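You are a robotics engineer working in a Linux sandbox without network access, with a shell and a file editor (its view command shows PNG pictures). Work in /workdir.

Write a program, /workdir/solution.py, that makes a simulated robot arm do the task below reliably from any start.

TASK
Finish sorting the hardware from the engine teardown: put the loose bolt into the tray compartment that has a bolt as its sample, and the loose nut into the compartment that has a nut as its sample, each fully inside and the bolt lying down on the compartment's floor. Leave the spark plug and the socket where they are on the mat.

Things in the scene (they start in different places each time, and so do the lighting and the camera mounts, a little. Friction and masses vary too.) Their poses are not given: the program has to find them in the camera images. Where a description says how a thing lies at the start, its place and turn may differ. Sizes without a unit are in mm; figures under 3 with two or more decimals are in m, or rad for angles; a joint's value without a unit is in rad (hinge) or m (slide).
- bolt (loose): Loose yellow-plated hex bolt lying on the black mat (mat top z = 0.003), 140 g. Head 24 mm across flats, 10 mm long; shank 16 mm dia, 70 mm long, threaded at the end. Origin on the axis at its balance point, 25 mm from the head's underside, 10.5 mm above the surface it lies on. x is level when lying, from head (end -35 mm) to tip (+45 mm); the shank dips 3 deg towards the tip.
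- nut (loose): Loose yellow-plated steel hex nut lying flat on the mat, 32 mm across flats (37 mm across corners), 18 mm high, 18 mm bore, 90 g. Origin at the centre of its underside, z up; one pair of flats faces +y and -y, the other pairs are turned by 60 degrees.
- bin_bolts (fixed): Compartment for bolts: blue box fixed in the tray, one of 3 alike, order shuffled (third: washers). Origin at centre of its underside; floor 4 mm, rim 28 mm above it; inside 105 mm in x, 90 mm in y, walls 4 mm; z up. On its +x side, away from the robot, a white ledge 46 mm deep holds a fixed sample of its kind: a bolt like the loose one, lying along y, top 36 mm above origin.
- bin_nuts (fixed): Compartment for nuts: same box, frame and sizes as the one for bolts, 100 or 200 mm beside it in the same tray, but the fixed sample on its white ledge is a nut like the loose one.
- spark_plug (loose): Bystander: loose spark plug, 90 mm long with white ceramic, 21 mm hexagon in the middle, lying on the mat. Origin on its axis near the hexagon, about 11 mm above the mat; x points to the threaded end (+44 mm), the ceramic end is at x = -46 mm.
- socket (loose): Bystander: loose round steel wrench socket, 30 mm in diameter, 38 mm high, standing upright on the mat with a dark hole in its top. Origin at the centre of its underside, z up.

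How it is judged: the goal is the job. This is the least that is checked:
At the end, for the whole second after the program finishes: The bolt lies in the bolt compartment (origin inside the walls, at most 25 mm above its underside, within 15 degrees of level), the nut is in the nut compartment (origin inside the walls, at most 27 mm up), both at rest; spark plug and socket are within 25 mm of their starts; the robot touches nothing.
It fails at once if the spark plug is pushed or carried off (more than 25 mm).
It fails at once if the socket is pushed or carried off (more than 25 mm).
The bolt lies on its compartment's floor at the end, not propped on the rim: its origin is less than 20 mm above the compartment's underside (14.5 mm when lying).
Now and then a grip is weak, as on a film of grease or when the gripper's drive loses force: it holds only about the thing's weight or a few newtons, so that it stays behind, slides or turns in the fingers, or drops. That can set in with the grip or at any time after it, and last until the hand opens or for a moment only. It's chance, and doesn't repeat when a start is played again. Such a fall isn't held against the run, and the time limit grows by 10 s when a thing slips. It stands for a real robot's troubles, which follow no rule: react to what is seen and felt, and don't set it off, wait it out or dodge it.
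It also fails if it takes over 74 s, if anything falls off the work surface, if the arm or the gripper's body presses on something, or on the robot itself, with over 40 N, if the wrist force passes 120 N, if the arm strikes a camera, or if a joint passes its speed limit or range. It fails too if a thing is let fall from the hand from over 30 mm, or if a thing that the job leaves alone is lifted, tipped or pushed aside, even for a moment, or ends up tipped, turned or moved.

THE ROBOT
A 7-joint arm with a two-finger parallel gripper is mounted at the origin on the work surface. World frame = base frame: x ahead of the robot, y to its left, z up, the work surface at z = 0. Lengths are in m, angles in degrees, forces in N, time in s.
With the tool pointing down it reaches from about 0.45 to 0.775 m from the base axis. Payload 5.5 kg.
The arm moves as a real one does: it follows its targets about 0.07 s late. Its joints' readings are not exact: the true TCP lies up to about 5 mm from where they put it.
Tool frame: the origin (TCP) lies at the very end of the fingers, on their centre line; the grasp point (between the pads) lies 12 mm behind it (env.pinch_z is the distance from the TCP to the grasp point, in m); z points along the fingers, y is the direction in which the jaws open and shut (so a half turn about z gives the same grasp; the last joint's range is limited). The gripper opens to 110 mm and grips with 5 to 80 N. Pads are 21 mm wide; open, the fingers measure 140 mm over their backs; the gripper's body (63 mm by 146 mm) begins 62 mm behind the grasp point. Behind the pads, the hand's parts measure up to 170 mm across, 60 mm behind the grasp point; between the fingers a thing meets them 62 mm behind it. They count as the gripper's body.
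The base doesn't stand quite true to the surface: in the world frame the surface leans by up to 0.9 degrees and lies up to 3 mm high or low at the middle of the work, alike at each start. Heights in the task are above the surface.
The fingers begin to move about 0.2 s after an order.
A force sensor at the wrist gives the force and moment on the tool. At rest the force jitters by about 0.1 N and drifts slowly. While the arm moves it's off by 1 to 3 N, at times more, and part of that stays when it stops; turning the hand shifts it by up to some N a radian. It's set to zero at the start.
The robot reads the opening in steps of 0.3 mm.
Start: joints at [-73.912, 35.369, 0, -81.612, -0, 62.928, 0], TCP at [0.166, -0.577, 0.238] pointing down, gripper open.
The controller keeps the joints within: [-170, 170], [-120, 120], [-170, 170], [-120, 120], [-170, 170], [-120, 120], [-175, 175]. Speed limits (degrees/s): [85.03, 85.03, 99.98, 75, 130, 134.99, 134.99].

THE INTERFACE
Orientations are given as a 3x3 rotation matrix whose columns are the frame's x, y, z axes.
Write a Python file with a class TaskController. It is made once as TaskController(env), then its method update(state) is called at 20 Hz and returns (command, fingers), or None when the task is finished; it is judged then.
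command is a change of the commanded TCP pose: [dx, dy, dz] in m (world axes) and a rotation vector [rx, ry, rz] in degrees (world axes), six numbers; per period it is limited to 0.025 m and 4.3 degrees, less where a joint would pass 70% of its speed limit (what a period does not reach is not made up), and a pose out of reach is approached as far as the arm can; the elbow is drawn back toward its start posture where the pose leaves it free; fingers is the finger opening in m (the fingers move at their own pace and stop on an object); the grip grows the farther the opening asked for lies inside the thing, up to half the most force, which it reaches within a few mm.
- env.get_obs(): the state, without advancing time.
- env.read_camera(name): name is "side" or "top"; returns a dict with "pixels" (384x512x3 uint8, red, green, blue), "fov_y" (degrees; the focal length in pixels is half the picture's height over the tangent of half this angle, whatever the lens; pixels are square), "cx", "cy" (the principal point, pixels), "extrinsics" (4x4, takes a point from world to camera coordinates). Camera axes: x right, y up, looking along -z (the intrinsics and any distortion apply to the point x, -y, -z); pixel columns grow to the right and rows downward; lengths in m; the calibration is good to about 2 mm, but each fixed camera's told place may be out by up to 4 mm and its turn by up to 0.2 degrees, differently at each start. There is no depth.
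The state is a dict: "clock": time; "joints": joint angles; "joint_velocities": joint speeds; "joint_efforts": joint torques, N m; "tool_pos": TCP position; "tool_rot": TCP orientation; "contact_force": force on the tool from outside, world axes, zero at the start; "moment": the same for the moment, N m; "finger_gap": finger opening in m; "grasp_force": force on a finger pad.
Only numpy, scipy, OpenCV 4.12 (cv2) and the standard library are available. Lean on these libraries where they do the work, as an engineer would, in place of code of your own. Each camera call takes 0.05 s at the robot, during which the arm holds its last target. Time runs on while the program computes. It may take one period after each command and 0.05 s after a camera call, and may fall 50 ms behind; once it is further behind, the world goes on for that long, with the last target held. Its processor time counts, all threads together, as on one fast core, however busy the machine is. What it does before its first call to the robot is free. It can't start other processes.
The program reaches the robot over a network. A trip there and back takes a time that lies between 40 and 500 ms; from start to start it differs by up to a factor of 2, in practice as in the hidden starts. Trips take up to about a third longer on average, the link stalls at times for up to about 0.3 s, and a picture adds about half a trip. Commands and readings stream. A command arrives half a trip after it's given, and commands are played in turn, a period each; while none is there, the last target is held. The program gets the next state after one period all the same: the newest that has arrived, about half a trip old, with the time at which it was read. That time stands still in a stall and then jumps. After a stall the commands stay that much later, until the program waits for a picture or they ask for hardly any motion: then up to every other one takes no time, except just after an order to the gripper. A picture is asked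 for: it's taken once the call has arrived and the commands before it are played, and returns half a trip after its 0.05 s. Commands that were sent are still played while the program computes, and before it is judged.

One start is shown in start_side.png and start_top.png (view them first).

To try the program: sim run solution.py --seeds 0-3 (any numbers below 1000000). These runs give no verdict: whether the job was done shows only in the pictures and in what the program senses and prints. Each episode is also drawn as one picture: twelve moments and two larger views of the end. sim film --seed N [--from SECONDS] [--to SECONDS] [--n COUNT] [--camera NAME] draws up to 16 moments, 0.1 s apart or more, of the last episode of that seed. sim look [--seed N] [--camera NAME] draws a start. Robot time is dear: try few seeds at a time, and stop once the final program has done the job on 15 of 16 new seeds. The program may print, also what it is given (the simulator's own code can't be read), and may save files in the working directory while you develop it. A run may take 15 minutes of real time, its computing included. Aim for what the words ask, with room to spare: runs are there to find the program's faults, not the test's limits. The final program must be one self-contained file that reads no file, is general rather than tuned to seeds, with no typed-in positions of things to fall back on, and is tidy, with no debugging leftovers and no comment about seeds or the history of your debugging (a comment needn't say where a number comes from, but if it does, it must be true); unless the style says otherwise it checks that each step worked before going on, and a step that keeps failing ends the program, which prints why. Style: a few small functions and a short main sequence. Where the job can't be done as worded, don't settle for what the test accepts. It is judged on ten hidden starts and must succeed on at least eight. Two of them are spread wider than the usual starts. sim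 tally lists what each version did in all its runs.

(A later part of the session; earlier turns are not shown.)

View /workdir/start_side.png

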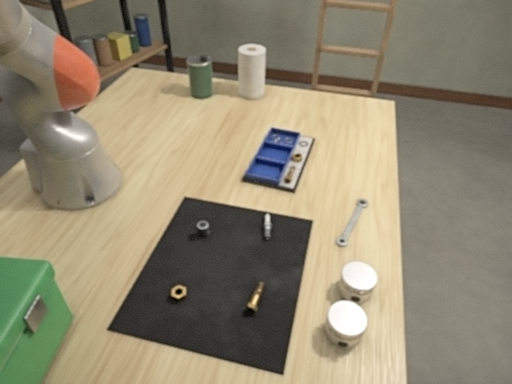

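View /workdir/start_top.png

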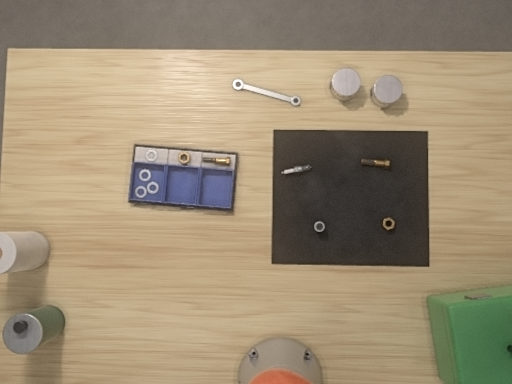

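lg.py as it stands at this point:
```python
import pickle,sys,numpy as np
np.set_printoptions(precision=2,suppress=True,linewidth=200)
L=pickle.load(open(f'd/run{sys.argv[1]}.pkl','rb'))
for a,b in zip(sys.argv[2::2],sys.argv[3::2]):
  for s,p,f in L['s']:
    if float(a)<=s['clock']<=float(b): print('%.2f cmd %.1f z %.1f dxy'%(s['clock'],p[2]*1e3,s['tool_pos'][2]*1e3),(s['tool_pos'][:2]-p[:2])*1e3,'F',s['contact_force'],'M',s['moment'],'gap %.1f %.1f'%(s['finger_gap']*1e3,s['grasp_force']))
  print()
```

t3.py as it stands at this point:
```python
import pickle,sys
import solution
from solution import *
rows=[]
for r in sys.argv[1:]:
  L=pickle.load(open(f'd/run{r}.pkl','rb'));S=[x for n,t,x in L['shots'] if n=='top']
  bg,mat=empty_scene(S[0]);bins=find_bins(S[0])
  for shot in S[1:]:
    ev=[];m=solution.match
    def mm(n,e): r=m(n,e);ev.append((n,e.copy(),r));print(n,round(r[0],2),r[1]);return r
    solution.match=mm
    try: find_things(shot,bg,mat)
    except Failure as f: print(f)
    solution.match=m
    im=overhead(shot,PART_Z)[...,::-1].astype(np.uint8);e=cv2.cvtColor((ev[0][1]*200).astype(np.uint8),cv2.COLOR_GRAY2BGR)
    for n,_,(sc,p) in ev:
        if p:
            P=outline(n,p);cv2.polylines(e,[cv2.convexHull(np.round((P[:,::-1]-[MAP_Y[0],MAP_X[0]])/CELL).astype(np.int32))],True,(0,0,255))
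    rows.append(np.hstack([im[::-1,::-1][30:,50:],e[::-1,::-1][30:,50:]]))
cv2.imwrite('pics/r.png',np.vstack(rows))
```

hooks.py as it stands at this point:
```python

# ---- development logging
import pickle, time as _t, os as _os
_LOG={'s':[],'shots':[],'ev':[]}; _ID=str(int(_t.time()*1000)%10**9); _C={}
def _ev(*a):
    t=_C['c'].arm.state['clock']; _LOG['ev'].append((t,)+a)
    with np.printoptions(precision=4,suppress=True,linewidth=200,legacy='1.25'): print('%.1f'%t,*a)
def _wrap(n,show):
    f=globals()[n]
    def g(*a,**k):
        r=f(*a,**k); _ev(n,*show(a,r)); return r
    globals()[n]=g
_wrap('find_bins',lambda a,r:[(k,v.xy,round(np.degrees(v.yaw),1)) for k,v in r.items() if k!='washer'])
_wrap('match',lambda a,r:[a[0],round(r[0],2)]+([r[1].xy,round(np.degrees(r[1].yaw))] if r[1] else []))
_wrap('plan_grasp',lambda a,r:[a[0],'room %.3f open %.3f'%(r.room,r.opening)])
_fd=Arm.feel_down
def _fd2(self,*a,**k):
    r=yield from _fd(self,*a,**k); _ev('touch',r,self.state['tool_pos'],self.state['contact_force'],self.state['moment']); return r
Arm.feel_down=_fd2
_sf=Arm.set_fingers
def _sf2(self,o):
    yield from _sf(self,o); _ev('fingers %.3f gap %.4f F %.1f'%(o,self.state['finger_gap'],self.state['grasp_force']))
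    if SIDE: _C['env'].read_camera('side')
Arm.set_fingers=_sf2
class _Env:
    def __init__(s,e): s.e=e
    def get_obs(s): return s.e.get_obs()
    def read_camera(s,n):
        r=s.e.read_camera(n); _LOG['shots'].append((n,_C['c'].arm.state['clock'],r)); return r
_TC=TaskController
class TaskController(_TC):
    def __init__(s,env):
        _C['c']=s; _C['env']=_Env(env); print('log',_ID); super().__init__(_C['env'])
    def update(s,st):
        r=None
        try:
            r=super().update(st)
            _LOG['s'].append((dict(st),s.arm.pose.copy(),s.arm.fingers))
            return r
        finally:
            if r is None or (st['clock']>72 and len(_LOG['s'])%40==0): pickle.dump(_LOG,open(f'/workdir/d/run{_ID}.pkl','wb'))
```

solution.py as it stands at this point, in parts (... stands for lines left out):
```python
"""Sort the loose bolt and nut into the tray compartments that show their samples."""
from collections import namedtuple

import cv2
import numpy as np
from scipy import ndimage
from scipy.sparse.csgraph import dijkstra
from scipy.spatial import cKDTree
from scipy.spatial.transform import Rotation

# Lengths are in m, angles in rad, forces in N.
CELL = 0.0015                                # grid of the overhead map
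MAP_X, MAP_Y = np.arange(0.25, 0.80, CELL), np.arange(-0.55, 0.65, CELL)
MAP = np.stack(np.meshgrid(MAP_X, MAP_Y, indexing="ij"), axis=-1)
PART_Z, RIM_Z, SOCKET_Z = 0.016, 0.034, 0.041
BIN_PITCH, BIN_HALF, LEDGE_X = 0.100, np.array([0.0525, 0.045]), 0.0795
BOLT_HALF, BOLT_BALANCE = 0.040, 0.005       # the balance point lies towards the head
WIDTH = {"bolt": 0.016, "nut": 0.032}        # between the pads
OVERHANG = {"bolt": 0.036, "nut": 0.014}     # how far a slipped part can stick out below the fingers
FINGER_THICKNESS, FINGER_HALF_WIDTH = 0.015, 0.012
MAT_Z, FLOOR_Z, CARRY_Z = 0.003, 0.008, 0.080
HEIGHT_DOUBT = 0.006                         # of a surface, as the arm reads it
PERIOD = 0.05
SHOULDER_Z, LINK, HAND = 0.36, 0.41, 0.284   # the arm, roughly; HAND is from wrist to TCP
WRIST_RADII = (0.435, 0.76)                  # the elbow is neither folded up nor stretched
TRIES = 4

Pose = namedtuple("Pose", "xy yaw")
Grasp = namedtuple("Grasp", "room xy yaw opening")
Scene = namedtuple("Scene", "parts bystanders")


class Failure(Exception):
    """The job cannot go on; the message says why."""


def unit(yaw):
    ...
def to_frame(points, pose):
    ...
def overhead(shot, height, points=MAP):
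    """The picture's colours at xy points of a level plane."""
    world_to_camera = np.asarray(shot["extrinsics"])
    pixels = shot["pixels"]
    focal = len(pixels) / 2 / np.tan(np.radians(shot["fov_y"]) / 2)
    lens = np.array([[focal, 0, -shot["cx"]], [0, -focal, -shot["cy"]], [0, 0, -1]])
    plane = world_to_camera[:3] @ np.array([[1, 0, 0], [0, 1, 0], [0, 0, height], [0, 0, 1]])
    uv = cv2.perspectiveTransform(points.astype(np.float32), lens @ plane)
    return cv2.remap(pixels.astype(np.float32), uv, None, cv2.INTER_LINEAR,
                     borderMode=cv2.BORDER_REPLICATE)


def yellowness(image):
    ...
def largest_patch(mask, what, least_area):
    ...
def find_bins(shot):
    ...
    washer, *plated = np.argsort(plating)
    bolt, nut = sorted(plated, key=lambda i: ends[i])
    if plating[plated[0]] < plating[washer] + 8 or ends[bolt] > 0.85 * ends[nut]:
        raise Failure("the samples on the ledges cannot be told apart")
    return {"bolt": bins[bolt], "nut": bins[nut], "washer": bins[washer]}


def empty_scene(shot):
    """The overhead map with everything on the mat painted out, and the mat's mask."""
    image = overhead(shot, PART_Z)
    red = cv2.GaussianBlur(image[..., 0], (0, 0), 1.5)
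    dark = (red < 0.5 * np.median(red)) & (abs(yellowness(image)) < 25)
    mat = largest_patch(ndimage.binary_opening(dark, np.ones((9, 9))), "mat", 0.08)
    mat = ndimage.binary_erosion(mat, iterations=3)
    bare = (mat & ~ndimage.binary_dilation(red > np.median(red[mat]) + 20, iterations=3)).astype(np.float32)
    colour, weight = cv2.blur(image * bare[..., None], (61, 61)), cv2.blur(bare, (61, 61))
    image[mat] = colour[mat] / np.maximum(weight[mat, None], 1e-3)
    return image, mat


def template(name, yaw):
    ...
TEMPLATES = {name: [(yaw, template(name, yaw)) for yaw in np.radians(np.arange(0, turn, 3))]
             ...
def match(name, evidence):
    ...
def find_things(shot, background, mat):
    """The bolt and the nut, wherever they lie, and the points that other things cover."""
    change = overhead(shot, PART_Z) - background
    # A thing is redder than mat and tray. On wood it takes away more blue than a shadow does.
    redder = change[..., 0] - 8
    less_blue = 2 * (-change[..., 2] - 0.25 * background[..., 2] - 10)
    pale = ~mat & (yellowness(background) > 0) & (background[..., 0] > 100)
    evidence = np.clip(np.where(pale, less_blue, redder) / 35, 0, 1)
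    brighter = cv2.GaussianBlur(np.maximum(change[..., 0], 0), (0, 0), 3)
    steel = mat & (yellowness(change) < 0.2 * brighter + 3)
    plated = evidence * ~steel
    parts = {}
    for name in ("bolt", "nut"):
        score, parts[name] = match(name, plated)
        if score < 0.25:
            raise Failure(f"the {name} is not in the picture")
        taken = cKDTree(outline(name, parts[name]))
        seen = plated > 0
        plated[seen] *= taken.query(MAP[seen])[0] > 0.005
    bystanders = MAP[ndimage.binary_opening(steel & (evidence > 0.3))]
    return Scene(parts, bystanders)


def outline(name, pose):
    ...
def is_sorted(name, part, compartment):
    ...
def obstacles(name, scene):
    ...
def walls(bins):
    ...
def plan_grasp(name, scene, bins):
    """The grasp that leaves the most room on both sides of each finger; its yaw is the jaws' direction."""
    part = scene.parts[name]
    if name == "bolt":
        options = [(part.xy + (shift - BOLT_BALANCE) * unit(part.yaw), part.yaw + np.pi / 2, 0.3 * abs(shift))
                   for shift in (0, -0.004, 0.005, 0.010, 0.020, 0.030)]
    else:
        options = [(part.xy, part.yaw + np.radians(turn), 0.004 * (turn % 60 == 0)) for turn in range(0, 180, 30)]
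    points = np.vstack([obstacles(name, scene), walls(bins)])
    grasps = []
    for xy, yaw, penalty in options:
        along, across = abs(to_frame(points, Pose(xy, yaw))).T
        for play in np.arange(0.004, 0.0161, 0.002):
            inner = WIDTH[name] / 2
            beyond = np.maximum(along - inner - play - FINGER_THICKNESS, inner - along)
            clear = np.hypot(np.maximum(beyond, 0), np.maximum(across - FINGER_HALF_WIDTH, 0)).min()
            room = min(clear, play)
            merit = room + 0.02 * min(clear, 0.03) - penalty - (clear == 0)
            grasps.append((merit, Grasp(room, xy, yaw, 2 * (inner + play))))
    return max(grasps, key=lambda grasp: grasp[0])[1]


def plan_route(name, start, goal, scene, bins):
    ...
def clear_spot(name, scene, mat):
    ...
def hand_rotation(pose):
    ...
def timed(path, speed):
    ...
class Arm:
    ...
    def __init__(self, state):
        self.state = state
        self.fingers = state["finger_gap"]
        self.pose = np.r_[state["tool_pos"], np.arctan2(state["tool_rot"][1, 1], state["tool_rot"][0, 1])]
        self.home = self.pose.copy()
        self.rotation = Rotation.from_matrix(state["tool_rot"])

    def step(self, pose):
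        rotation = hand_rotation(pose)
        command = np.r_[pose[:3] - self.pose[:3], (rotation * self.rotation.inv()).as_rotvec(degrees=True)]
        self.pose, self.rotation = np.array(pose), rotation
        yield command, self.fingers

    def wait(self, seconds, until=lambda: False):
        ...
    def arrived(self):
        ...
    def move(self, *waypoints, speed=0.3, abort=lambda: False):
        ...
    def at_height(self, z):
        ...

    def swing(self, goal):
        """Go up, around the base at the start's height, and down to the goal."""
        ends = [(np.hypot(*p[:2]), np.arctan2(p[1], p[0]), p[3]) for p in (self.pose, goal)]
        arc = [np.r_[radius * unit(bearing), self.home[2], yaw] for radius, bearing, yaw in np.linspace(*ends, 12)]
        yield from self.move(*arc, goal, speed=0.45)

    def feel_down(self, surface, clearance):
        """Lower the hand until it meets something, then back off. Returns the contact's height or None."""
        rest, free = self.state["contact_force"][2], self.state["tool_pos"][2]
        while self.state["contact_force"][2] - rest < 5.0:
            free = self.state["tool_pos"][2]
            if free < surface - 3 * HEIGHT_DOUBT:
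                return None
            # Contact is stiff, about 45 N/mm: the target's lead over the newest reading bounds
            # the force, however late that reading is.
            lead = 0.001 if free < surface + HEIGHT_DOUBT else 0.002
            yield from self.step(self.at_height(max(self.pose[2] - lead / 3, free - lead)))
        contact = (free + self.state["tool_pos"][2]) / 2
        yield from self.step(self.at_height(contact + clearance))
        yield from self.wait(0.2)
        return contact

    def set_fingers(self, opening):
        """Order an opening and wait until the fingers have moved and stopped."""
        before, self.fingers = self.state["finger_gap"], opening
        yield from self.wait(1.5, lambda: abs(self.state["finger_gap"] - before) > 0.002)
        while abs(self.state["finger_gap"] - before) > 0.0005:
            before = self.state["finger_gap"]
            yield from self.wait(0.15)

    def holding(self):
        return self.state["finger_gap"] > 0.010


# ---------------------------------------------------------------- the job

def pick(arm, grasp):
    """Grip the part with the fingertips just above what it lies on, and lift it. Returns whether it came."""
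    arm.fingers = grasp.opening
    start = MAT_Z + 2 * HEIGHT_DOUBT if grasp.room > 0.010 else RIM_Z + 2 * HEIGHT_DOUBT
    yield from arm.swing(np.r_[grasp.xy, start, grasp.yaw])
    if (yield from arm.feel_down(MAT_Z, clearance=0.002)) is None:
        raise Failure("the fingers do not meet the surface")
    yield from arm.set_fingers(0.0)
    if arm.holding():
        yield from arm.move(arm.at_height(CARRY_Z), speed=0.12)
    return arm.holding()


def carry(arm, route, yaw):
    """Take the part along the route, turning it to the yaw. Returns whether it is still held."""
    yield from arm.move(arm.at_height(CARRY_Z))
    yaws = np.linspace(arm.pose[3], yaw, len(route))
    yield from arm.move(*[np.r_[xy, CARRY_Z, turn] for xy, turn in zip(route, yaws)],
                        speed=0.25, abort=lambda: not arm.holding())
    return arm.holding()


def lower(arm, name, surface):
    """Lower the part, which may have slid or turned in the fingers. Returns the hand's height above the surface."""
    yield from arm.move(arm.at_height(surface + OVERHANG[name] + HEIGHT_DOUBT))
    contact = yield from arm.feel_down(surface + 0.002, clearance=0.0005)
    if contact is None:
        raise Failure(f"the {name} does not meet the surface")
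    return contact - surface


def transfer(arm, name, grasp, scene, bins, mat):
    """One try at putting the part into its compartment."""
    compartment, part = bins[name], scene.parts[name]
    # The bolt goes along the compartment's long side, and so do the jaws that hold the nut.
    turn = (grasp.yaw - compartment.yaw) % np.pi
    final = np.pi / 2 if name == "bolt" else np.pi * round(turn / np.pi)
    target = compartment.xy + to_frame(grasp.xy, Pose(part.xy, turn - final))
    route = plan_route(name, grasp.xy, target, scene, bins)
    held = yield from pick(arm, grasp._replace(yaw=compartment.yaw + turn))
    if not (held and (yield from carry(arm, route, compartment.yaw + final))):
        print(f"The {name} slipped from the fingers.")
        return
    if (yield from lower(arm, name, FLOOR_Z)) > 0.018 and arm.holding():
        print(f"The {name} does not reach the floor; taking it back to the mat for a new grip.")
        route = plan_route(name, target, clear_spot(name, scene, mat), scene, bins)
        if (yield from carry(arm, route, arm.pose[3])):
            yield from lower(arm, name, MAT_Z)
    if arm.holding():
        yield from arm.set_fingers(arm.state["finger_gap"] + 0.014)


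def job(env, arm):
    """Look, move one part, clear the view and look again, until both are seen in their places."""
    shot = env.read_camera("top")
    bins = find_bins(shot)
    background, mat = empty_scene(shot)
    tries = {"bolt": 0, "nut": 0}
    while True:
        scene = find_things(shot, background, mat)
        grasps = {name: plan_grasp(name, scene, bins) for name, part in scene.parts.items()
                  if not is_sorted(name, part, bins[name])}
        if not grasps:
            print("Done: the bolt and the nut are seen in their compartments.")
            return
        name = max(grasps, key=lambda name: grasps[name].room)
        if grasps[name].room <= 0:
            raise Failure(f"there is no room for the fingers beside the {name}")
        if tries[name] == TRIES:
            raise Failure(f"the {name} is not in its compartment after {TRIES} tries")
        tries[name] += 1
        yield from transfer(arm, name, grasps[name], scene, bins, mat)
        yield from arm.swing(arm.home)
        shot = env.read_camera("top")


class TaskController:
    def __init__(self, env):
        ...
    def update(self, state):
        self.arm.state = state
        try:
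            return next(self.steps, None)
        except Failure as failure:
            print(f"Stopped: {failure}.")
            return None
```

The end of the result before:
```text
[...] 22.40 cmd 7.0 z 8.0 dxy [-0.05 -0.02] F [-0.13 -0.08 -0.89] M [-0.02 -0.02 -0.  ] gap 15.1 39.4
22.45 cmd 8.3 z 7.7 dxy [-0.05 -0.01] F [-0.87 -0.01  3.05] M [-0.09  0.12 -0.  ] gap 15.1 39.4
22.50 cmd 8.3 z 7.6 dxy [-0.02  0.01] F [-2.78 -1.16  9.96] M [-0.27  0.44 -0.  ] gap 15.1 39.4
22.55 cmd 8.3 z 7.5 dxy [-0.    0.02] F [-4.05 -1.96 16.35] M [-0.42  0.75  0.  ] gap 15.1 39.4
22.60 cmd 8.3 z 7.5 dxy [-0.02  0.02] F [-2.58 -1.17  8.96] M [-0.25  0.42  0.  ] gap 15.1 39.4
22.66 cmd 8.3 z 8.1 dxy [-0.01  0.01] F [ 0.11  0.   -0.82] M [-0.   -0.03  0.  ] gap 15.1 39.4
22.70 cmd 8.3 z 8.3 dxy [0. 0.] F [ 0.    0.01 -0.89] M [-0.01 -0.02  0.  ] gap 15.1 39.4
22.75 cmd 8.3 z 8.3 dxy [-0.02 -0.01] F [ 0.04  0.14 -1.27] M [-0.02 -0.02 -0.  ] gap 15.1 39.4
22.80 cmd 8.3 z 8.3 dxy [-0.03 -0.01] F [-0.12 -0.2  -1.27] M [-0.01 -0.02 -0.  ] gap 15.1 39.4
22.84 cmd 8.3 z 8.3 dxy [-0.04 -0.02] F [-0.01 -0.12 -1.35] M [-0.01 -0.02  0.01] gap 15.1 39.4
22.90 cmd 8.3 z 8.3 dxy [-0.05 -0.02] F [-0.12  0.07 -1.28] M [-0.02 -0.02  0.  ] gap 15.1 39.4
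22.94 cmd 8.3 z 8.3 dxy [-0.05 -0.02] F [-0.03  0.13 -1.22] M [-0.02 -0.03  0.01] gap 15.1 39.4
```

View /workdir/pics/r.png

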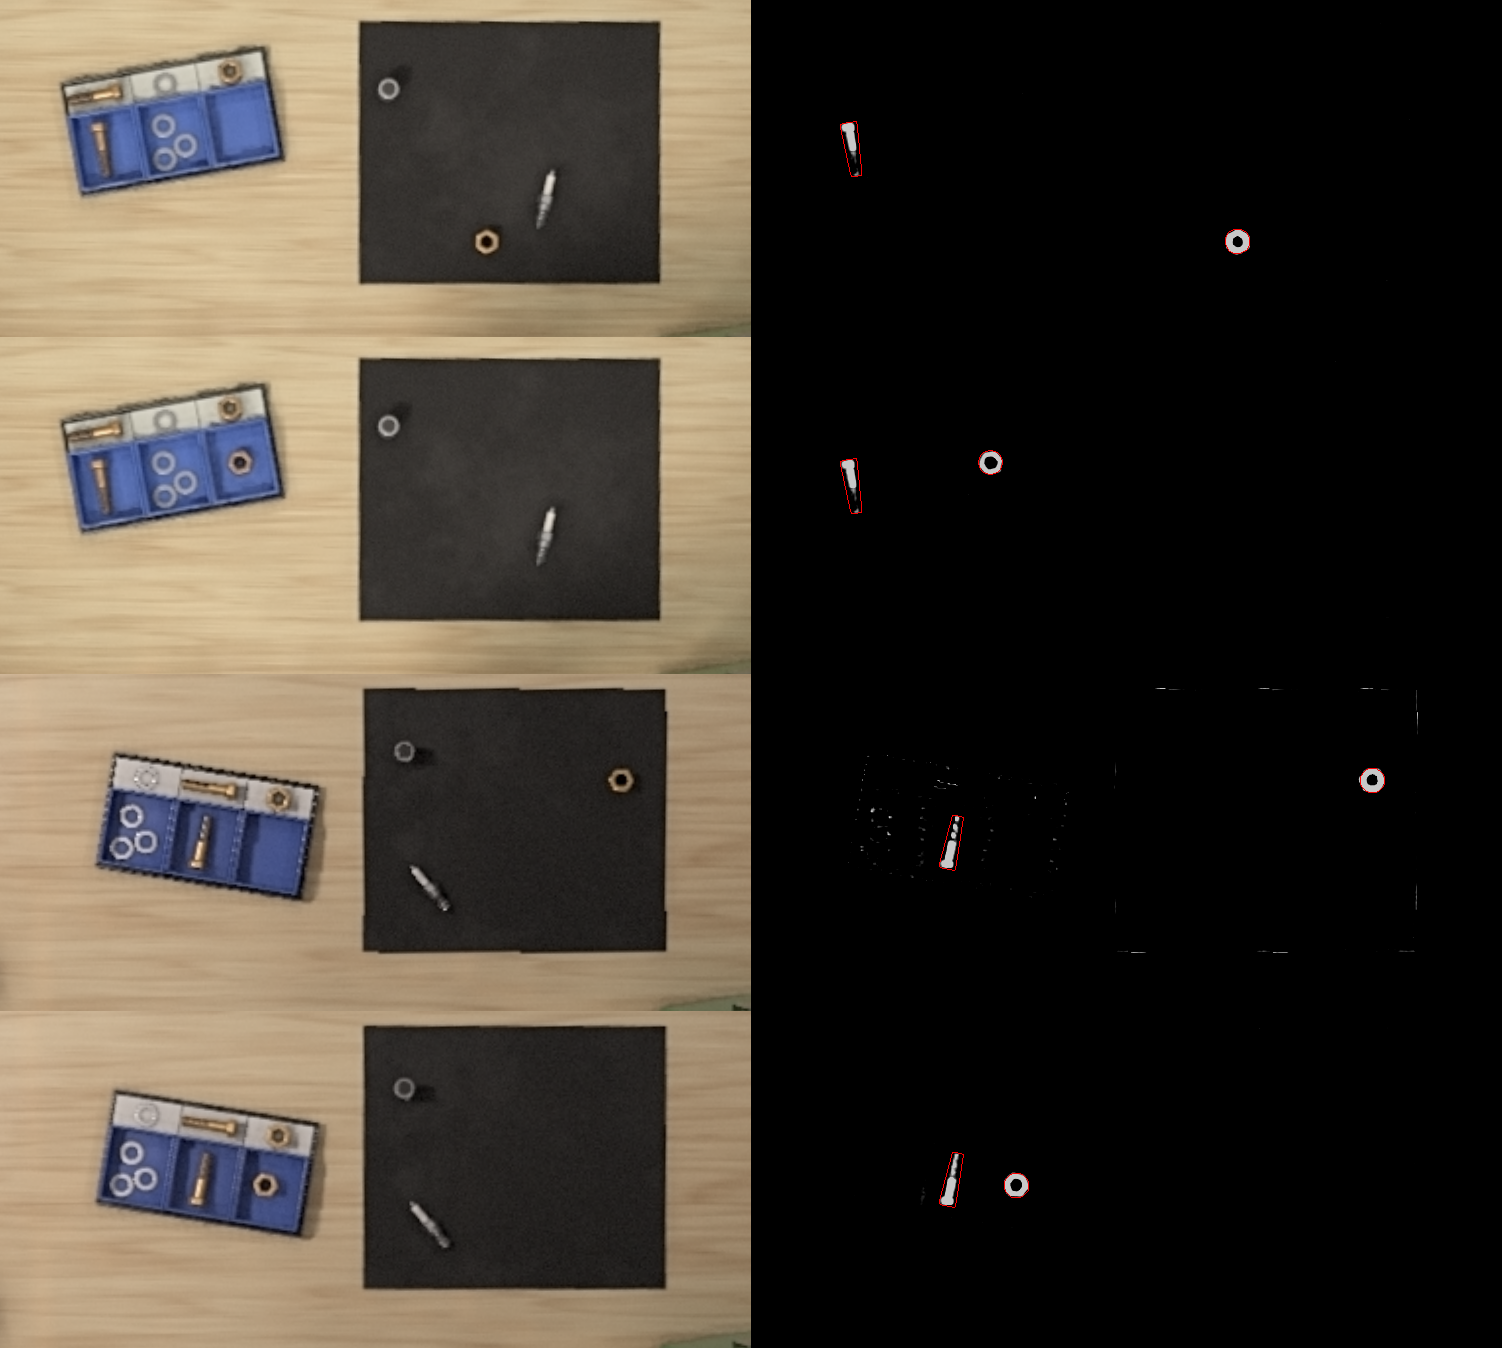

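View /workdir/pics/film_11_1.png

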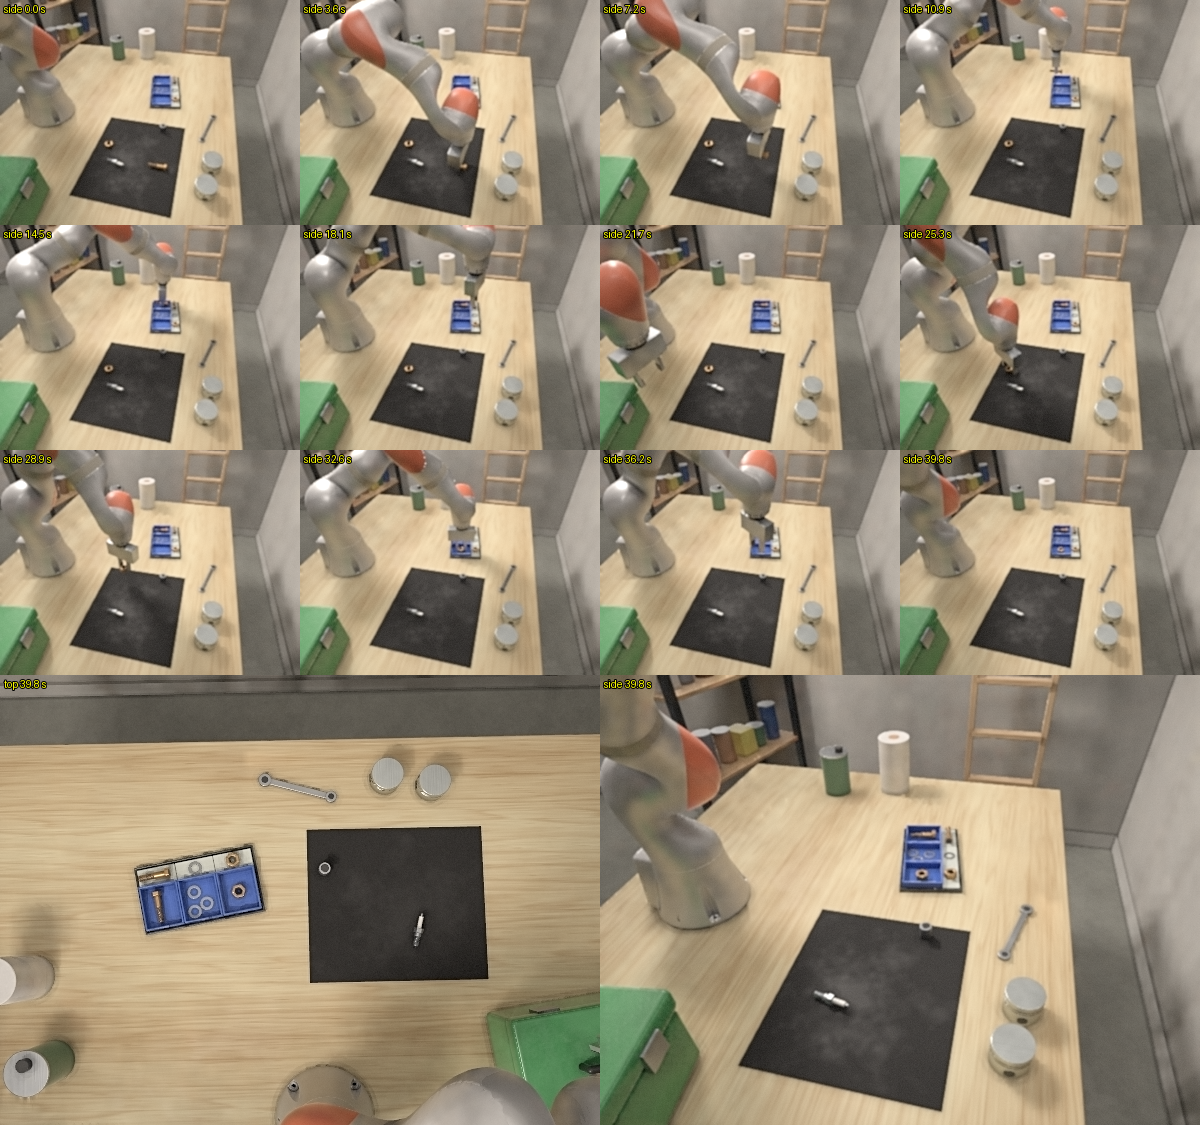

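```bash
cd /workdir; cat > t4.py <<'E'
import pickle,glob
from solution import *
np.set_printoptions(precision=1,suppress=True,linewidth=200)
def edge(shot,p0,p1,n):
    t=np.linspace(0,1,60)[:,None,None];d=np.linspace(-.02,.02,161)
    P=np.array(p0)*(1-t)+np.array(p1)*t+d[None,:,None]*np.array(n)
    r=overhead(shot,.003,P)[...,1].mean(0);r=(r-r[:20].mean())/(r[-20:].mean()-r[:20].mean())
    return (np.dot(p0,n)+d[np.argmax(r>.5)])*1e3*sum(n)
for f in sorted(glob.glob('d/p*.pkl')):
    D=pickle.load(open(f,'rb'));o=[]
    for c in('top','side'):
        s=D[c];o.append(np.array([edge(s,(.73,-.3),(.73,-.05),(1,0)),edge(s,(.33,-.3),(.33,-.05),(-1,0)),edge(s,(.4,.03),(.65,.03),(0,1)),edge(s,(.4,-.42),(.65,-.42),(0,-1))]))
    print(*o,o[0]-o[1])
for f in sorted(glob.glob('d/run*.pkl')):
    L=pickle.load(open(f,'rb'));J=np.array([s['joints'] for s,_,_ in L['s']]);print(J.min(0),J.max(0),J[-1])
E
python3 t4.py
```

```text
[ 732.5  334.2   31.  -426. ] [ 728.5  332.8   25.2 -432. ] [4.  1.5 5.8 6. ]
[ 725.5  328.3   37.  -418.7] [ 729.8  336.    21.8 -433. ] [-4.2 -7.7 15.2 14.3]
[ 724.8  327.3   28.7 -427.7] [ 727.5  332.    24.  -433. ] [-2.8 -4.7  4.7  5.3]
[ 735.2  336.2   30.  -427.7] [ 733.   339.2   26.2 -430. ] [ 2.2 -3.   3.8  2.3]
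[ 730.   331.5   26.5 -431.7] [ 730.2  337.    21.2 -432. ] [-0.2 -5.5  5.3  0.3]
[ 727.5  329.8   30.2 -426.5] [ 728.8  333.    25.8 -431.7] [-1.2 -3.2  4.5  5.2]
[ 729.   329.8   27.2 -431.2] [ 731.   335.8   26.5 -429.7] [-2.  -6.   0.8 -1.5]
[ 728.5  330.5   27.5 -429.5] [ 726.8  331.8   25.  -431.2] [ 1.7 -1.2  2.5  1.7]
[ -73.9   31.6   -9.3 -116.    -7.7   29.7   -1.6] [ 45.4  55.2   9.8 -81.5  10.   63.1 136.2] [-71.5  35.5  -3.7 -81.5   2.4  63.1  -1.6]
[ -73.9   17.1  -28.8 -116.   -15.9   23.6  -78.3] [ 37.3  63.9  19.  -65.2  19.2  70.   31.7] [-55.7  38.1 -28.1 -81.5  18.7  65.  -13. ]
[ -73.9   25.8  -16.7 -116.   -19.2   29.9  -94.6] [ 41.4  65.5  24.  -61.8  15.6  70.8 117.9] [-70.7  35.5  -4.9 -81.5   3.2  63.1  -2.1]
```

```bash
cd /workdir; python3 lg.py 219744353 5.7 6.4 15.3 15.9 | cut -c1-130; python3 - <<'E'
s=open('solution.py').read()
def rep(a,b):
    global s
    assert s.count(a)==1,a
    s=s.replace(a,b)
def between(a,b,new):
    global s
    i=s.index(a);j=s.index(b,i) if b else len(s)
    s=s[:i]+new+s[j:]
rep("""cv2.INTER_LINEAR,
                     borderMode=cv2.BORDER_REPLICATE)""","cv2.INTER_LINEAR, borderValue=(255, 255, 255))")
between("def empty_scene","    bare =",'''def find_mat(image):
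    red = cv2.GaussianBlur(image[..., 0], (0, 0), 1.5)
    dark = (red < 0.5 * np.median(red)) & (abs(yellowness(image)) < 25)
    return largest_patch(ndimage.binary_opening(dark, np.ones((9, 9))), "mat", 0.08)


def top_camera_error(top, side):
    """How far the top camera misplaces things, judged by where the two cameras see the mat."""
    centres = [cv2.minAreaRect(MAP[find_mat(overhead(shot, MAT_Z))].astype(np.float32))[0] for shot in (top, side)]
    difference = np.subtract(*centres)
    if np.linalg.norm(difference) > 0.035:
        raise Failure("the two cameras disagree about the mat")
    return 0.65 * difference                 # the side camera is nearer, so it counts for more


def corrected(shot, error):
    shift = np.eye(4)
    shift[:2, 3] = error
    return {**shot, "extrinsics": shot["extrinsics"] @ shift}


def empty_scene(shot):
    """The overhead map with everything on the mat painted out, and the mat's mask."""
    image = overhead(shot, PART_Z)
    mat = ndimage.binary_erosion(find_mat(image), iterations=3)
    red = cv2.GaussianBlur(image[..., 0], (0, 0), 1.5)
''')
rep("""    # A thing is redder than mat and tray. On wood it takes away more blue than a shadow does.
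    redder = change[..., 0] - 8
""","""    # A thing is redder or yellower than mat and tray. From wood it takes more blue than a shadow does.
    redder = np.maximum(change[..., 0] - 8, yellowness(change) - 45)
""")
rep("PART_Z, RIM_Z, SOCKET_Z = 0.016, 0.034, 0.041","PART_Z, RIM_Z = 0.016, 0.036")
rep('''OVERHANG = {"bolt": 0.036, "nut": 0.014}     # how far a slipped part can stick out below the fingers''','''HEADROOM = {"bolt": 0.036, "nut": 0.022}     # a part that slipped or fell can be met this far above the floor''')
rep("HEIGHT_DOUBT = 0.006 ","HEIGHT_DOUBT = 0.007 ")
rep("TRIES = 4","SENSOR_HEIGHT = 0.2                          # the wrist moment is taken about this far above the TCP\nTRIES = 4")
rep('"room xy yaw opening"','"xy yaw opening room cramped"')
rep('Scene = named','Contact = namedtuple("Contact", "z offset")\nScene = named')
rep("(0, -0.004, 0.005,","(0, -0.010, -0.005, 0.005,")
rep("    points = np.vstack([obstacles(name, scene), walls(bins)])\n","    tray = walls(bins)\n    at_tray = np.linalg.norm(tray - part.xy, axis=1).min() < 0.05\n    points = np.vstack([obstacles(name, scene), tray])\n")
rep("Grasp(room, xy, yaw, 2 * (inner + play))","Grasp(xy, yaw, 2 * (inner + play), room, at_tray or room < 0.010)")
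between("    def feel_down","    def set_fingers",'''    def feel_down(self, surface, clearance, abort=lambda: False):
        """Lower the hand until it meets something, then back off. Returns the Contact, or None if aborted."""
        rest = free = self.state
        while self.state["contact_force"][2] - rest["contact_force"][2] < 5.0:
            free = self.state
            z = free["tool_pos"][2]
            if abort():
                return None
            if z < surface - 3 * HEIGHT_DOUBT:
                raise Failure("the hand does not meet the surface")
            # Contact is stiff, about 45 N/mm: the target's lead over the newest reading bounds
            # the force, however late that reading is.
            lead = 0.0012 if z < surface + HEIGHT_DOUBT else 0.0022
            yield from self.step(self.at_height(max(self.pose[2] - lead / 3, z - lead)))
        z = self.state["tool_pos"][2]
        force, moment = (self.state[key] - free[key] for key in ("contact_force", "moment"))
        offset = (np.array([-moment[1], moment[0]]) - SENSOR_HEIGHT * force[:2]) / max(force[2], 1.0)
        yield from self.step(self.at_height(z + clearance))
        yield from self.wait(0.2)
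        return Contact(z, offset)

''')
rep('''    def holding(self):
        return self.state["finger_gap"] > 0.010''','''    def empty(self):
        return self.state["finger_gap"] < 0.010''')
between("def pick(","def job(",'''def pick(arm, grasp):
    """Grip the part with the fingertips just above what it lies on. Returns whether the grip is firm."""
    arm.fingers = grasp.opening
    highest = RIM_Z if grasp.cramped else MAT_Z
    yield from arm.swing(np.r_[grasp.xy, highest + HEIGHT_DOUBT, grasp.yaw])
    yield from arm.feel_down(FLOOR_Z if grasp.cramped else MAT_Z, clearance=0.002)
    for _ in range(2):
        yield from arm.set_fingers(0.0)
        if not arm.empty() and arm.state["grasp_force"] > 10:
            return True
        yield from arm.set_fingers(grasp.opening)
    return False


def carry(arm, route, yaw):
    """Lift the part and take it along the route, turning it to the yaw. Returns whether it is still held."""
    yield from arm.move(arm.at_height(CARRY_Z), speed=0.12)
    yaws = np.linspace(arm.pose[3], yaw, len(route))
    yield from arm.move(*[np.r_[xy, CARRY_Z, turn] for xy, turn in zip(route, yaws)], speed=0.25, abort=arm.empty)
    return not arm.empty()


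def lower(arm, name, surface):
    """Lower the part until it touches. Returns the Contact, or None if the part was lost."""
    yield from arm.move(arm.at_height(surface + HEADROOM[name] + HEIGHT_DOUBT), abort=arm.empty)
    return (yield from arm.feel_down(surface + 0.002, clearance=0.0006, abort=arm.empty))


def lower_into(arm, name, compartment):
    """Lower the part into the compartment. Returns whether it reached the floor."""
    contact = yield from lower(arm, name, FLOOR_Z)
    if contact and contact.z > SEATED_Z:
        # An end may rest on the rim: move away from the side that touched.
        along = unit(compartment.yaw)
        above = arm.at_height(contact.z + 0.003)
        yield from arm.move(above, above - np.r_[0.010 * np.sign(contact.offset @ along) * along, 0, 0], speed=0.03)
        contact = yield from arm.feel_down(FLOOR_Z + 0.002, clearance=0.0006, abort=arm.empty)
    return contact is not None and contact.z <= SEATED_Z


def transfer(arm, name, grasp, scene, bins, mat):
    """One try at putting the part into its compartment."""
    compartment, part = bins[name], scene.parts[name]
    # The bolt goes along the compartment's long side, and so do the jaws that hold the nut.
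    turn = (grasp.yaw - compartment.yaw) % np.pi
    final = np.pi / 2 if name == "bolt" else np.pi * round(turn / np.pi)
    target = compartment.xy + to_frame(grasp.xy, Pose(part.xy, turn - final))
    route = plan_route(name, grasp.xy, target, scene, bins)
    if not (yield from pick(arm, grasp._replace(yaw=compartment.yaw + turn))):
        print(f"No firm grip on the {name}.")
        return
    if (yield from carry(arm, route, compartment.yaw + final)):
        if not (yield from lower_into(arm, name, compartment)) and not arm.empty():
            print(f"The {name} does not reach the floor; it goes back to the mat for a new grip.")
            route = plan_route(name, arm.pose[:2], clear_spot(name, scene, mat), scene, bins)
            if (yield from carry(arm, route, arm.pose[3])):
                yield from lower(arm, name, MAT_Z)
    if arm.empty():
        print(f"The {name} slipped from the fingers.")
    else:
        yield from arm.set_fingers(arm.state["finger_gap"] + 0.014)


''')
rep("HEIGHT_DOUBT = 0.007 ","SEATED_Z = FLOOR_Z + 0.018                   # with the TCP higher than this, a held part is not on the floor\nHEIGHT_DOUBT = 0.007 ")
rep('''    shot = env.read_camera("top")
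    bins =''','''    shot = env.read_camera("top")
    error = top_camera_error(shot, env.read_camera("side"))
    shot = corrected(shot, error)
    bins =''')
rep('''        shot = env.read_camera("top")''','''        shot = corrected(env.read_camera("top"), error)''')
open('solution.py','w').write(s)
h=open('hooks.py').read()
h=h.replace("_ev('touch',r,self.state['tool_pos'],self.state['contact_force'],self.state['moment'])","_ev('touch',r and (round(r.z,4),r.offset),self.state['tool_pos'][:2])")
h=h.replace("_wrap('plan_grasp'","_wrap('top_camera_error',lambda a,r:[r])\n_wrap('plan_grasp'")
open('hooks.py','w').write(h)
E
cat > t5.py <<'E'
import pickle,glob
from solution import *
for f in sorted(glob.glob('d/p*.pkl')):
    D=pickle.load(open(f,'rb'));e=top_camera_error(D['top'],D['side'])
    c=lambda s:np.round(np.array(cv2.minAreaRect(MAP[find_mat(overhead(s,MAT_Z))].astype(np.float32))[:2]).ravel()*1e3,1)
    print(np.round(e*1e3,1),c(D['top']),c(D['side']),c(corrected(D['top'],e)))
E
python3 t5.py; python3 t3.py 219744353 219744361
```

```text
5.71 cmd 2.0 z 2.0 dxy [0. 0.] F [0.22 0.5  0.01] M [-0.01 -0.   -0.01] gap 47.4 0.0
5.76 cmd 2.0 z 2.0 dxy [-0.01 -0.04] F [-1.03 -0.75  0.48] M [-0.19  0.16 -0.01] gap 36.4 0.3
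5.81 cmd 2.0 z 2.1 dxy [-0.03 -0.15] F [-0.45 -1.41  1.12] M [-0.33  0.06 -0.03] gap 18.9 0.7
5.85 cmd 2.0 z 2.1 dxy [ 0.02 -0.1 ] F [-0.02 -0.99  1.05] M [-0.32  0.02 -0.02] gap 15.1 39.7
5.91 cmd 2.0 z 2.1 dxy [ 0.02 -0.13] F [ 0.06 -0.72  0.81] M [-0.25  0.02 -0.02] gap 15.1 39.7
5.96 cmd 2.0 z 2.1 dxy [ 0.02 -0.13] F [ 0.19 -0.73  1.07] M [-0.25  0.03 -0.02] gap 15.1 39.7
6.01 cmd 2.0 z 2.1 dxy [ 0.02 -0.13] F [ 0.27 -0.09  0.41] M [-0.08 -0.02 -0.02] gap 15.1 40.1
6.06 cmd 2.0 z 2.1 dxy [ 0.01 -0.1 ] F [ 0.06 -0.73  0.41] M [-0.22  0.01 -0.02] gap 15.4 27.5
6.11 cmd 2.0 z 2.1 dxy [ 0.01 -0.11] F [-0.01 -0.54  0.77] M [-0.21  0.02 -0.02] gap 15.4 26.3
6.14 cmd 2.0 z 2.1 dxy [ 0.01 -0.11] F [-0.09 -0.6   0.72] M [-0.23  0.02 -0.03] gap 15.4 26.1
6.21 cmd 2.9 z 2.1 dxy [ 0.01 -0.11] F [ 0.21 -0.57  0.78] M [-0.21  0.02 -0.02] gap 15.4 26.1
6.26 cmd 4.6 z 2.1 dxy [ 0.01 -0.1 ] F [-0.04 -0.45  0.43] M [-0.21  0.02 -0.02] gap 15.4 26.1
6.31 cmd 7.2 z 2.1 dxy [ 0.01 -0.11] F [ 0.3  -0.65  0.88] M [-0.22  0.02 -0.01] gap 15.4 26.1
6.36 cmd 10.6 z 2.2 dxy [-0.04 -0.08] F [ 0.5   0.3  -1.87] M [-0.05 -0.03 -0.01] gap 15.4 26.1

15.31 cmd 14.6 z 15.4 dxy [-0.06 -0.04] F [ 0.21  0.73 -1.97] M [-0.03 -0.   -0.01] gap 15.1 40.0
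15.36 cmd 14.3 z 15.0 dxy [-0.06 -0.04] F [ 0.24  0.53 -1.69] M [-0.02  0.01 -0.01] gap 15.1 40.0
15.41 cmd 13.9 z 14.6 dxy [-0.08 -0.06] F [ 0.27  0.47 -2.19] M [-0.01 -0.01 -0.02] gap 15.1 40.0
15.46 cmd 13.7 z 14.7 dxy [-0.07 -0.05] F [ 0.24  0.5  -1.16] M [-0.01  0.   -0.01] gap 15.1 40.0
15.51 cmd 13.5 z 14.5 dxy [-0.04 -0.03] F [ 0.06  0.81 -0.75] M [-0.03  0.01 -0.01] gap 15.1 40.0
15.53 cmd 13.4 z 14.4 dxy [-0.04 -0.02] F [-0.16  0.55 -0.31] M [-0.02  0.02 -0.01] gap 15.1 40.0
15.61 cmd 14.7 z 14.0 dxy [-0.02  0.01] F [-0.63  0.33  2.29] M [-0.04  0.05 -0.02] gap 15.1 40.0
15.65 cmd 14.7 z 13.8 dxy [-0.    0.03] F [-0.83  0.11  2.9 ] M [-0.06  0.05 -0.01] gap 15.1 40.0
15.71 cmd 14.7 z 13.7 dxy [0.03 0.05] F [-1.4   0.19  4.06] M [-0.05  0.07 -0.01] gap 15.1 40.0
15.75 cmd 14.7 z 13.7 dxy [0.   0.03] F [-0.18  0.7   1.75] M [ 0.03 -0.15 -0.01] gap 15.1 40.0
15.81 cmd 14.7 z 14.4 dxy [0.04 0.03] F [ 0.5   0.92 -0.63] M [-0.   -0.04 -0.02] gap 15.1 40.0
15.86 cmd 14.7 z 14.6 dxy [0.01 0.  ] F [-0.03  0.75 -1.55] M [-0.02 -0.02 -0.01] gap 15.1 40.0
15.90 cmd 14.7 z 14.6 dxy [-0.03 -0.01] F [ 0.28  0.6  -1.58] M [-0.01 -0.01 -0.01] gap 15.1 40.0

[1.5 4.4] [ 532.8 -197.5  453.   394.5] [ 530.5 -204.3  390.   451.5] [ 531.2 -202.   453.   394.5]
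[-3.9 10.2] [ 526.  -191.5  393.   450. ] [ 532.  -207.2  448.5  390. ] [ 530.5 -201.3  393.   451.5]
[-3.4  4.4] [ 526. -199.  393.  453.] [ 531.2 -205.8  385.5  445.5] [ 529.7 -203.5  391.5  453. ]
[-0.5  1.9] [ 535.7 -199.8  454.5  394.5] [ 536.5 -202.7  448.5  387. ] [ 536.5 -201.3  454.5  396. ]
[-1.5  2. ] [ 531.2 -202.8  394.5  454.5] [ 533.5 -205.8  390.   448.5] [ 532.7 -205.   394.5  453. ]
[-2.   2.9] [ 528.2 -199.   394.5  453. ] [ 531.2 -203.5  391.5  453. ] [ 530.5 -201.3  396.   454.5]
[-3.4 -0.5] [ 529.  -203.5  450.   393. ] [ 534.3 -202.7  448.5  388.5] [ 532.7 -202.   394.5  450. ]
[0. 2.] [ 529.7 -201.2  451.5  391.5] [ 529.7 -204.2  448.5  388.5] [ 529.7 -202.7  451.5  391.5]
bolt 0.78 Pose(xy=array([0.532, 0.422]), yaw=np.float64(3.351032163829113))
nut 0.81 Pose(xy=array([ 0.3925, -0.154 ]), yaw=np.float64(0.9948376736367679))
bolt 0.78 Pose(xy=array([0.532, 0.422]), yaw=np.float64(3.351032163829113))
nut 0.66 Pose(xy=array([0.5665, 0.215 ]), yaw=np.float64(0.7853981633974483))
bolt 0.74 Pose(xy=array([0.502, 0.272]), yaw=np.float64(6.021385919380437))
nut 0.78 Pose(xy=array([ 0.595 , -0.3565]), yaw=np.float64(0.4188790204786391))
bolt 0.78 Pose(xy=array([0.502, 0.272]), yaw=np.float64(6.073745796940266))
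nut 0.73 Pose(xy=array([0.493 , 0.1775]), yaw=np.float64(0.3665191429188092))
```

```bash
cd /workdir; python3 - <<'E'
s=open('solution.py').read()
def rep(a,b):
    global s
    assert s.count(a)==1,a
    s=s.replace(a,b)
def between(a,b,new):
    global s
    i=s.index(a);j=s.index(b,i) if b else len(s)
    s=s[:i]+new+s[j:]
rep("import namedtuple","import deque, namedtuple")
rep('Contact = namedtuple("Contact", "z offset")\n','')
rep("        self.state = state\n        self.fingers","        self.wrenches = deque(maxlen=20)\n        self.sense(state)\n        self.fingers")
rep("    def step(self, pose):",'''    def sense(self, state):
        self.state = state
        self.wrenches.append(np.r_[state["contact_force"], state["moment"]])

    def height(self):
        return self.state["tool_pos"][2]

    def step(self, pose):''')
rep("self.arm.state = state","self.arm.sense(state)")
between("    def feel_down","    def set_fingers",'''    def feel_down(self, surface, push, clearance, abort=lambda: False):
        """Lower the hand until it is pushed back, then back off. Returns whether it touched."""
        rest = np.median(self.wrenches, axis=0)[2]
        while self.state["contact_force"][2] - rest < push:
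            if abort():
                return False
            if self.height() < surface - 3 * HEIGHT_DOUBT:
                raise Failure("the hand does not meet the surface")
            # Contact is stiff, about 45 N/mm: the target's lead over the newest reading bounds
            # the force, however late that reading is.
            lead = 0.0012 if self.height() < surface + HEIGHT_DOUBT else 0.0022
            yield from self.step(self.at_height(max(self.pose[2] - lead / 3, self.height() - lead)))
        yield from self.step(self.at_height(self.height() + clearance))
        yield from self.wait(0.3)
        return True

    def touched_side(self):
        """The level direction from the TCP to the touch that was just felt."""
        load = np.array(self.wrenches) - np.median(self.wrenches, axis=0)
        fx, fy, _, mx, my, _ = np.maximum(load[:, 2], 0) @ load
        return np.array([-my - SENSOR_HEIGHT * fx, mx - SENSOR_HEIGHT * fy])

''')
rep("else MAT_Z, clearance=0.002)","else MAT_Z, push=5.0, clearance=0.002)")
between("def lower(","def transfer(",'''def hover(arm, name, surface):
    yield from arm.move(arm.at_height(surface + HEADROOM[name] + HEIGHT_DOUBT), abort=arm.empty)


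def seat(arm, surface):
    """Press the part onto the surface, which also levels a bolt that has turned in the fingers."""
    yield from arm.feel_down(surface + 0.002, push=10.0, clearance=0.0008, abort=arm.empty)


def lower_into(arm, name, compartment):
    """Lower the part into the compartment. Returns whether it reached the floor."""
    def meets_something():
        return arm.feel_down(FLOOR_Z, push=2.5, clearance=0.003,
                             abort=lambda: arm.empty() or arm.height() < SEATED_Z)

    yield from hover(arm, name, FLOOR_Z)
    if (yield from meets_something()):
        # An end may rest on the rim: move away from it, and back again if that does not help.
        along = unit(compartment.yaw)
        shift = np.r_[-0.010 * np.sign(arm.touched_side() @ along) * along, 0, 0]
        yield from arm.move(arm.pose + shift, speed=0.03)
        if (yield from meets_something()):
            yield from arm.move(arm.pose - shift, speed=0.03)
    yield from seat(arm, FLOOR_Z)
    return arm.height() < SEATED_Z


''')
rep("                yield from lower(arm, name, MAT_Z)\n","                yield from hover(arm, name, MAT_Z)\n                yield from seat(arm, MAT_Z)\n")
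open('solution.py','w').write(s)
h=open('hooks.py').read()
h=h.replace("r and (round(r.z,4),r.offset),self.state['tool_pos'][:2])","r,self.state['tool_pos'],*(['side',self.touched_side()] if r else []))")
open('hooks.py','w').write(h)
E
cat > inj1.py <<'E'

# fault injection: first bolt try is aimed 18 mm long (rim); first nut try is let go low over the wood
_tr=transfer; _seen=set()
def transfer(arm,name,grasp,scene,bins,mat):
    first=name not in _seen; _seen.add(name)
    if first and name=='bolt':
        b=bins['bolt']; bins={**bins,'bolt':Pose(b.xy+0.018*unit(b.yaw),b.yaw)}
    if first and name=='nut':
        yield from pick(arm,grasp._replace(yaw=grasp.yaw%np.pi))
        b=bins['nut']; xy=b.xy-0.088*unit(b.yaw)
        yield from carry(arm,plan_route(name,grasp.xy,xy,scene,bins),arm.pose[3])
        yield from arm.move(arm.at_height(0.02)); yield from arm.set_fingers(0.04); return
    yield from _tr(arm,name,grasp,scene,bins,mat)
E
cat > inj2.py <<'E'

# fault injection: first bolt try is let go low over the wood; second is tipped 35 degrees in the fingers
_tr=transfer; _n={'bolt':0,'nut':0}; _hr=hand_rotation; _T=[0.]
def hand_rotation(p): return _hr(p)*Rotation.from_rotvec([0,_T[0],0])
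_pick=pick
def _tilt(arm,a):
    for t in np.linspace(_T[0],a,15):
        _T[0]=t; yield from arm.step(arm.pose)
def _pick_tilted(arm,grasp):
    arm.fingers=grasp.opening
    yield from arm.swing(np.r_[grasp.xy,0.06,grasp.yaw]); yield from _tilt(arm,np.radians(35))
    yield from arm.move(arm.at_height(0.022)); yield from arm.feel_down(0.008,5.,0.001)
    yield from arm.set_fingers(0.); yield from arm.move(arm.at_height(0.08),speed=.1); yield from _tilt(arm,0.)
    return True
def transfer(arm,name,grasp,scene,bins,mat):
    global pick
    _n[name]+=1; pick=_pick
    if name=='bolt' and _n[name]==1:
        yield from pick(arm,grasp._replace(yaw=grasp.yaw%np.pi))
        b=bins['bolt']; xy=b.xy-0.12*unit(b.yaw)
        yield from carry(arm,plan_route(name,grasp.xy,xy,scene,bins),1.2)
        yield from arm.move(arm.at_height(0.02)); yield from arm.set_fingers(0.04); return
    if name=='bolt' and _n[name]==2: pick=_pick_tilted
    yield from _tr(arm,name,grasp,scene,bins,mat)
E
for k in 1 2; do (cat solution.py; echo SIDE=False; cat inj$k.py hooks.py) > dev$k.py; done; sim run dev1.py --seeds 6;  sim run dev2.py --seeds 1
```

```text
seed 6: ran (64.21 s, 0.61 s of it while the program computed)
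  peaks (forces smoothed over 0.04 s; joint_speed as a share of its limit): {'wrist_N': 56.64, 'joint_speed': 0.64}
  printed:
    log 219936694
    0.0 top_camera_error [-0.0034 -0.0005]
    0.0 find_bins ('bolt', array([0.5927, 0.3308]), -2.7) ('nut', array([0.5879, 0.2309]), -2.7)
    0.0 match bolt 0.81 [ 0.6745 -0.019 ] 195
    0.0 match nut 0.83 [ 0.4015 -0.214 ] 9
    0.0 plan_grasp bolt room 0.016 open 0.048
    0.0 plan_grasp nut room 0.016 open 0.064
    7.0 touch True [ 0.6794 -0.0177  0.0023] side [  7.3971 -34.779 ]
    7.8 fingers 0.000 gap 0.0151 F 40.0
    16.2 touch True [0.6156 0.3297 0.0345] side [10.2489  0.2347]
    17.9 touch False [0.6056 0.3301 0.0254]
    20.4 touch True [0.6058 0.3303 0.0085] side [1.8889 0.3232]
    21.0 fingers 0.029 gap 0.0291 F 0.0
    24.6 match bolt 0.78 [0.598  0.3335] 177
    24.6 match nut 0.82 [ 0.4015 -0.214 ] 15
    24.6 plan_grasp nut room 0.016 open 0.064
    29.1 touch True [ 0.4015 -0.214   0.001 ] side [40.0935 55.4115]
    29.8 fingers 0.000 gap 0.0320 F 39.7
    34.8 fingers 0.040 gap 0.0399 F 0.6
    38.1 match bolt 0.78 [0.598  0.3335] 177
    38.1 match nut 0.43 [0.5035 0.2375] 3
    38.1 plan_grasp nut room 0.012 open 0.060
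    50.4 touch True [ 0.5035  0.2375 -0.0003] side [   8.6018 -157.856 ]
    51.0 fingers 0.000 gap 0.0320 F 39.5
    55.8 touch False [0.5879 0.2309 0.0258]
    58.5 touch True [0.5879 0.2309 0.0086] side [ -1.0378 -10.6719]
    59.2 fingers 0.046 gap 0.0460 F 0.0
    62.5 match bolt 0.78 [0.598  0.3335] 177
    62.5 match nut 0.82 [0.589 0.224] 33
    Done: the bolt and the nut are seen in their compartments.
seed 6 drawn, picture: /workdir/pics/film_12_6.png
1 run
seed 1: stopped at 74.00 s: out of time (74.0 s, 0.55 s of it while the program computed)
  peaks (forces smoothed over 0.04 s; joint_speed as a share of its limit): {'wrist_N': 43.29, 'joint_speed': 0.66}
  printed:
    log 219995439
    0.0 top_camera_error [-0.0039  0.0102]
    0.0 find_bins ('bolt', array([0.5359, 0.3989]), 10.0) ('nut', array([0.5706, 0.2019]), 10.0)
    0.0 match bolt 0.85 [ 0.64  -0.232] 174
    0.0 match nut 0.83 [ 0.3955 -0.1645] 57
    0.0 plan_grasp bolt room 0.016 open 0.048
    0.0 plan_grasp nut room 0.016 open 0.064
    5.1 touch True [ 0.645  -0.2325  0.0019] side [-2.6439 -9.1361]
    5.8 fingers 0.000 gap 0.0151 F 39.8
    11.4 fingers 0.040 gap 0.0399 F 0.0
    15.0 match bolt 0.62 [0.4075 0.3785] 165
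    15.0 match nut 0.82 [ 0.3955 -0.1645] 57
    15.0 plan_grasp bolt room 0.016 open 0.048
    15.0 plan_grasp nut room 0.016 open 0.064
    24.0 touch True [0.4124 0.3772 0.0042] side [-99.0369   8.4379]
    24.7 fingers 0.000 gap 0.0151 F 39.9
    30.5 touch True [0.5407 0.3997 0.0401] side [-2.3886 -0.4777]
    32.0 touch True [0.5506 0.4015 0.0401] side [-4.6649 -0.166 ]
    33.5 touch True [0.5408 0.3998 0.037 ] side [-15.8428  -2.1115]
    The bolt does not reach the floor; it goes back to the mat for a new grip.
    41.2 touch True [ 0.6416 -0.3385  0.0301] side [-10.0789  -0.4014]
    42.0 fingers 0.029 gap 0.0291 F 0.0
    44.2 match bolt 0.89 [ 0.646  -0.3355] 189
    44.2 match nut 0.83 [ 0.3955 -0.1645] 57
    44.2 plan_grasp bolt room 0.016 open 0.048
    44.2 plan_grasp nut room 0.016 open 0.064
    49.2 touch True [ 0.651  -0.3347  0.0017] side [-2.4219 -0.3298]
    50.0 fingers 0.000 gap 0.0151 F 40.0
    58.0 touch False [0.5407 0.3997 0.0258]
    60.8 touch True [0.5407 0.3997 0.0087] side [3.3495 6.0316]
    61.5 fingers 0.029 gap 0.0291 F 0.0
    65.2 match bolt 0.8 [0.5335 0.3995] 189
    65.2 match nut 0.83 [ 0.3955 -0.1645] 57
    65.2 plan_grasp nut room 0.016 open 0.064
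    69.9 touch True [ 0.3955 -0.1645  0.0014] side [  -3.0081 -114.1783]
    70.5 fingers 0.000 gap 0.0317 F 39.8
seed 1 drawn, picture: /workdir/pics/film_13_1.png
1 run
```

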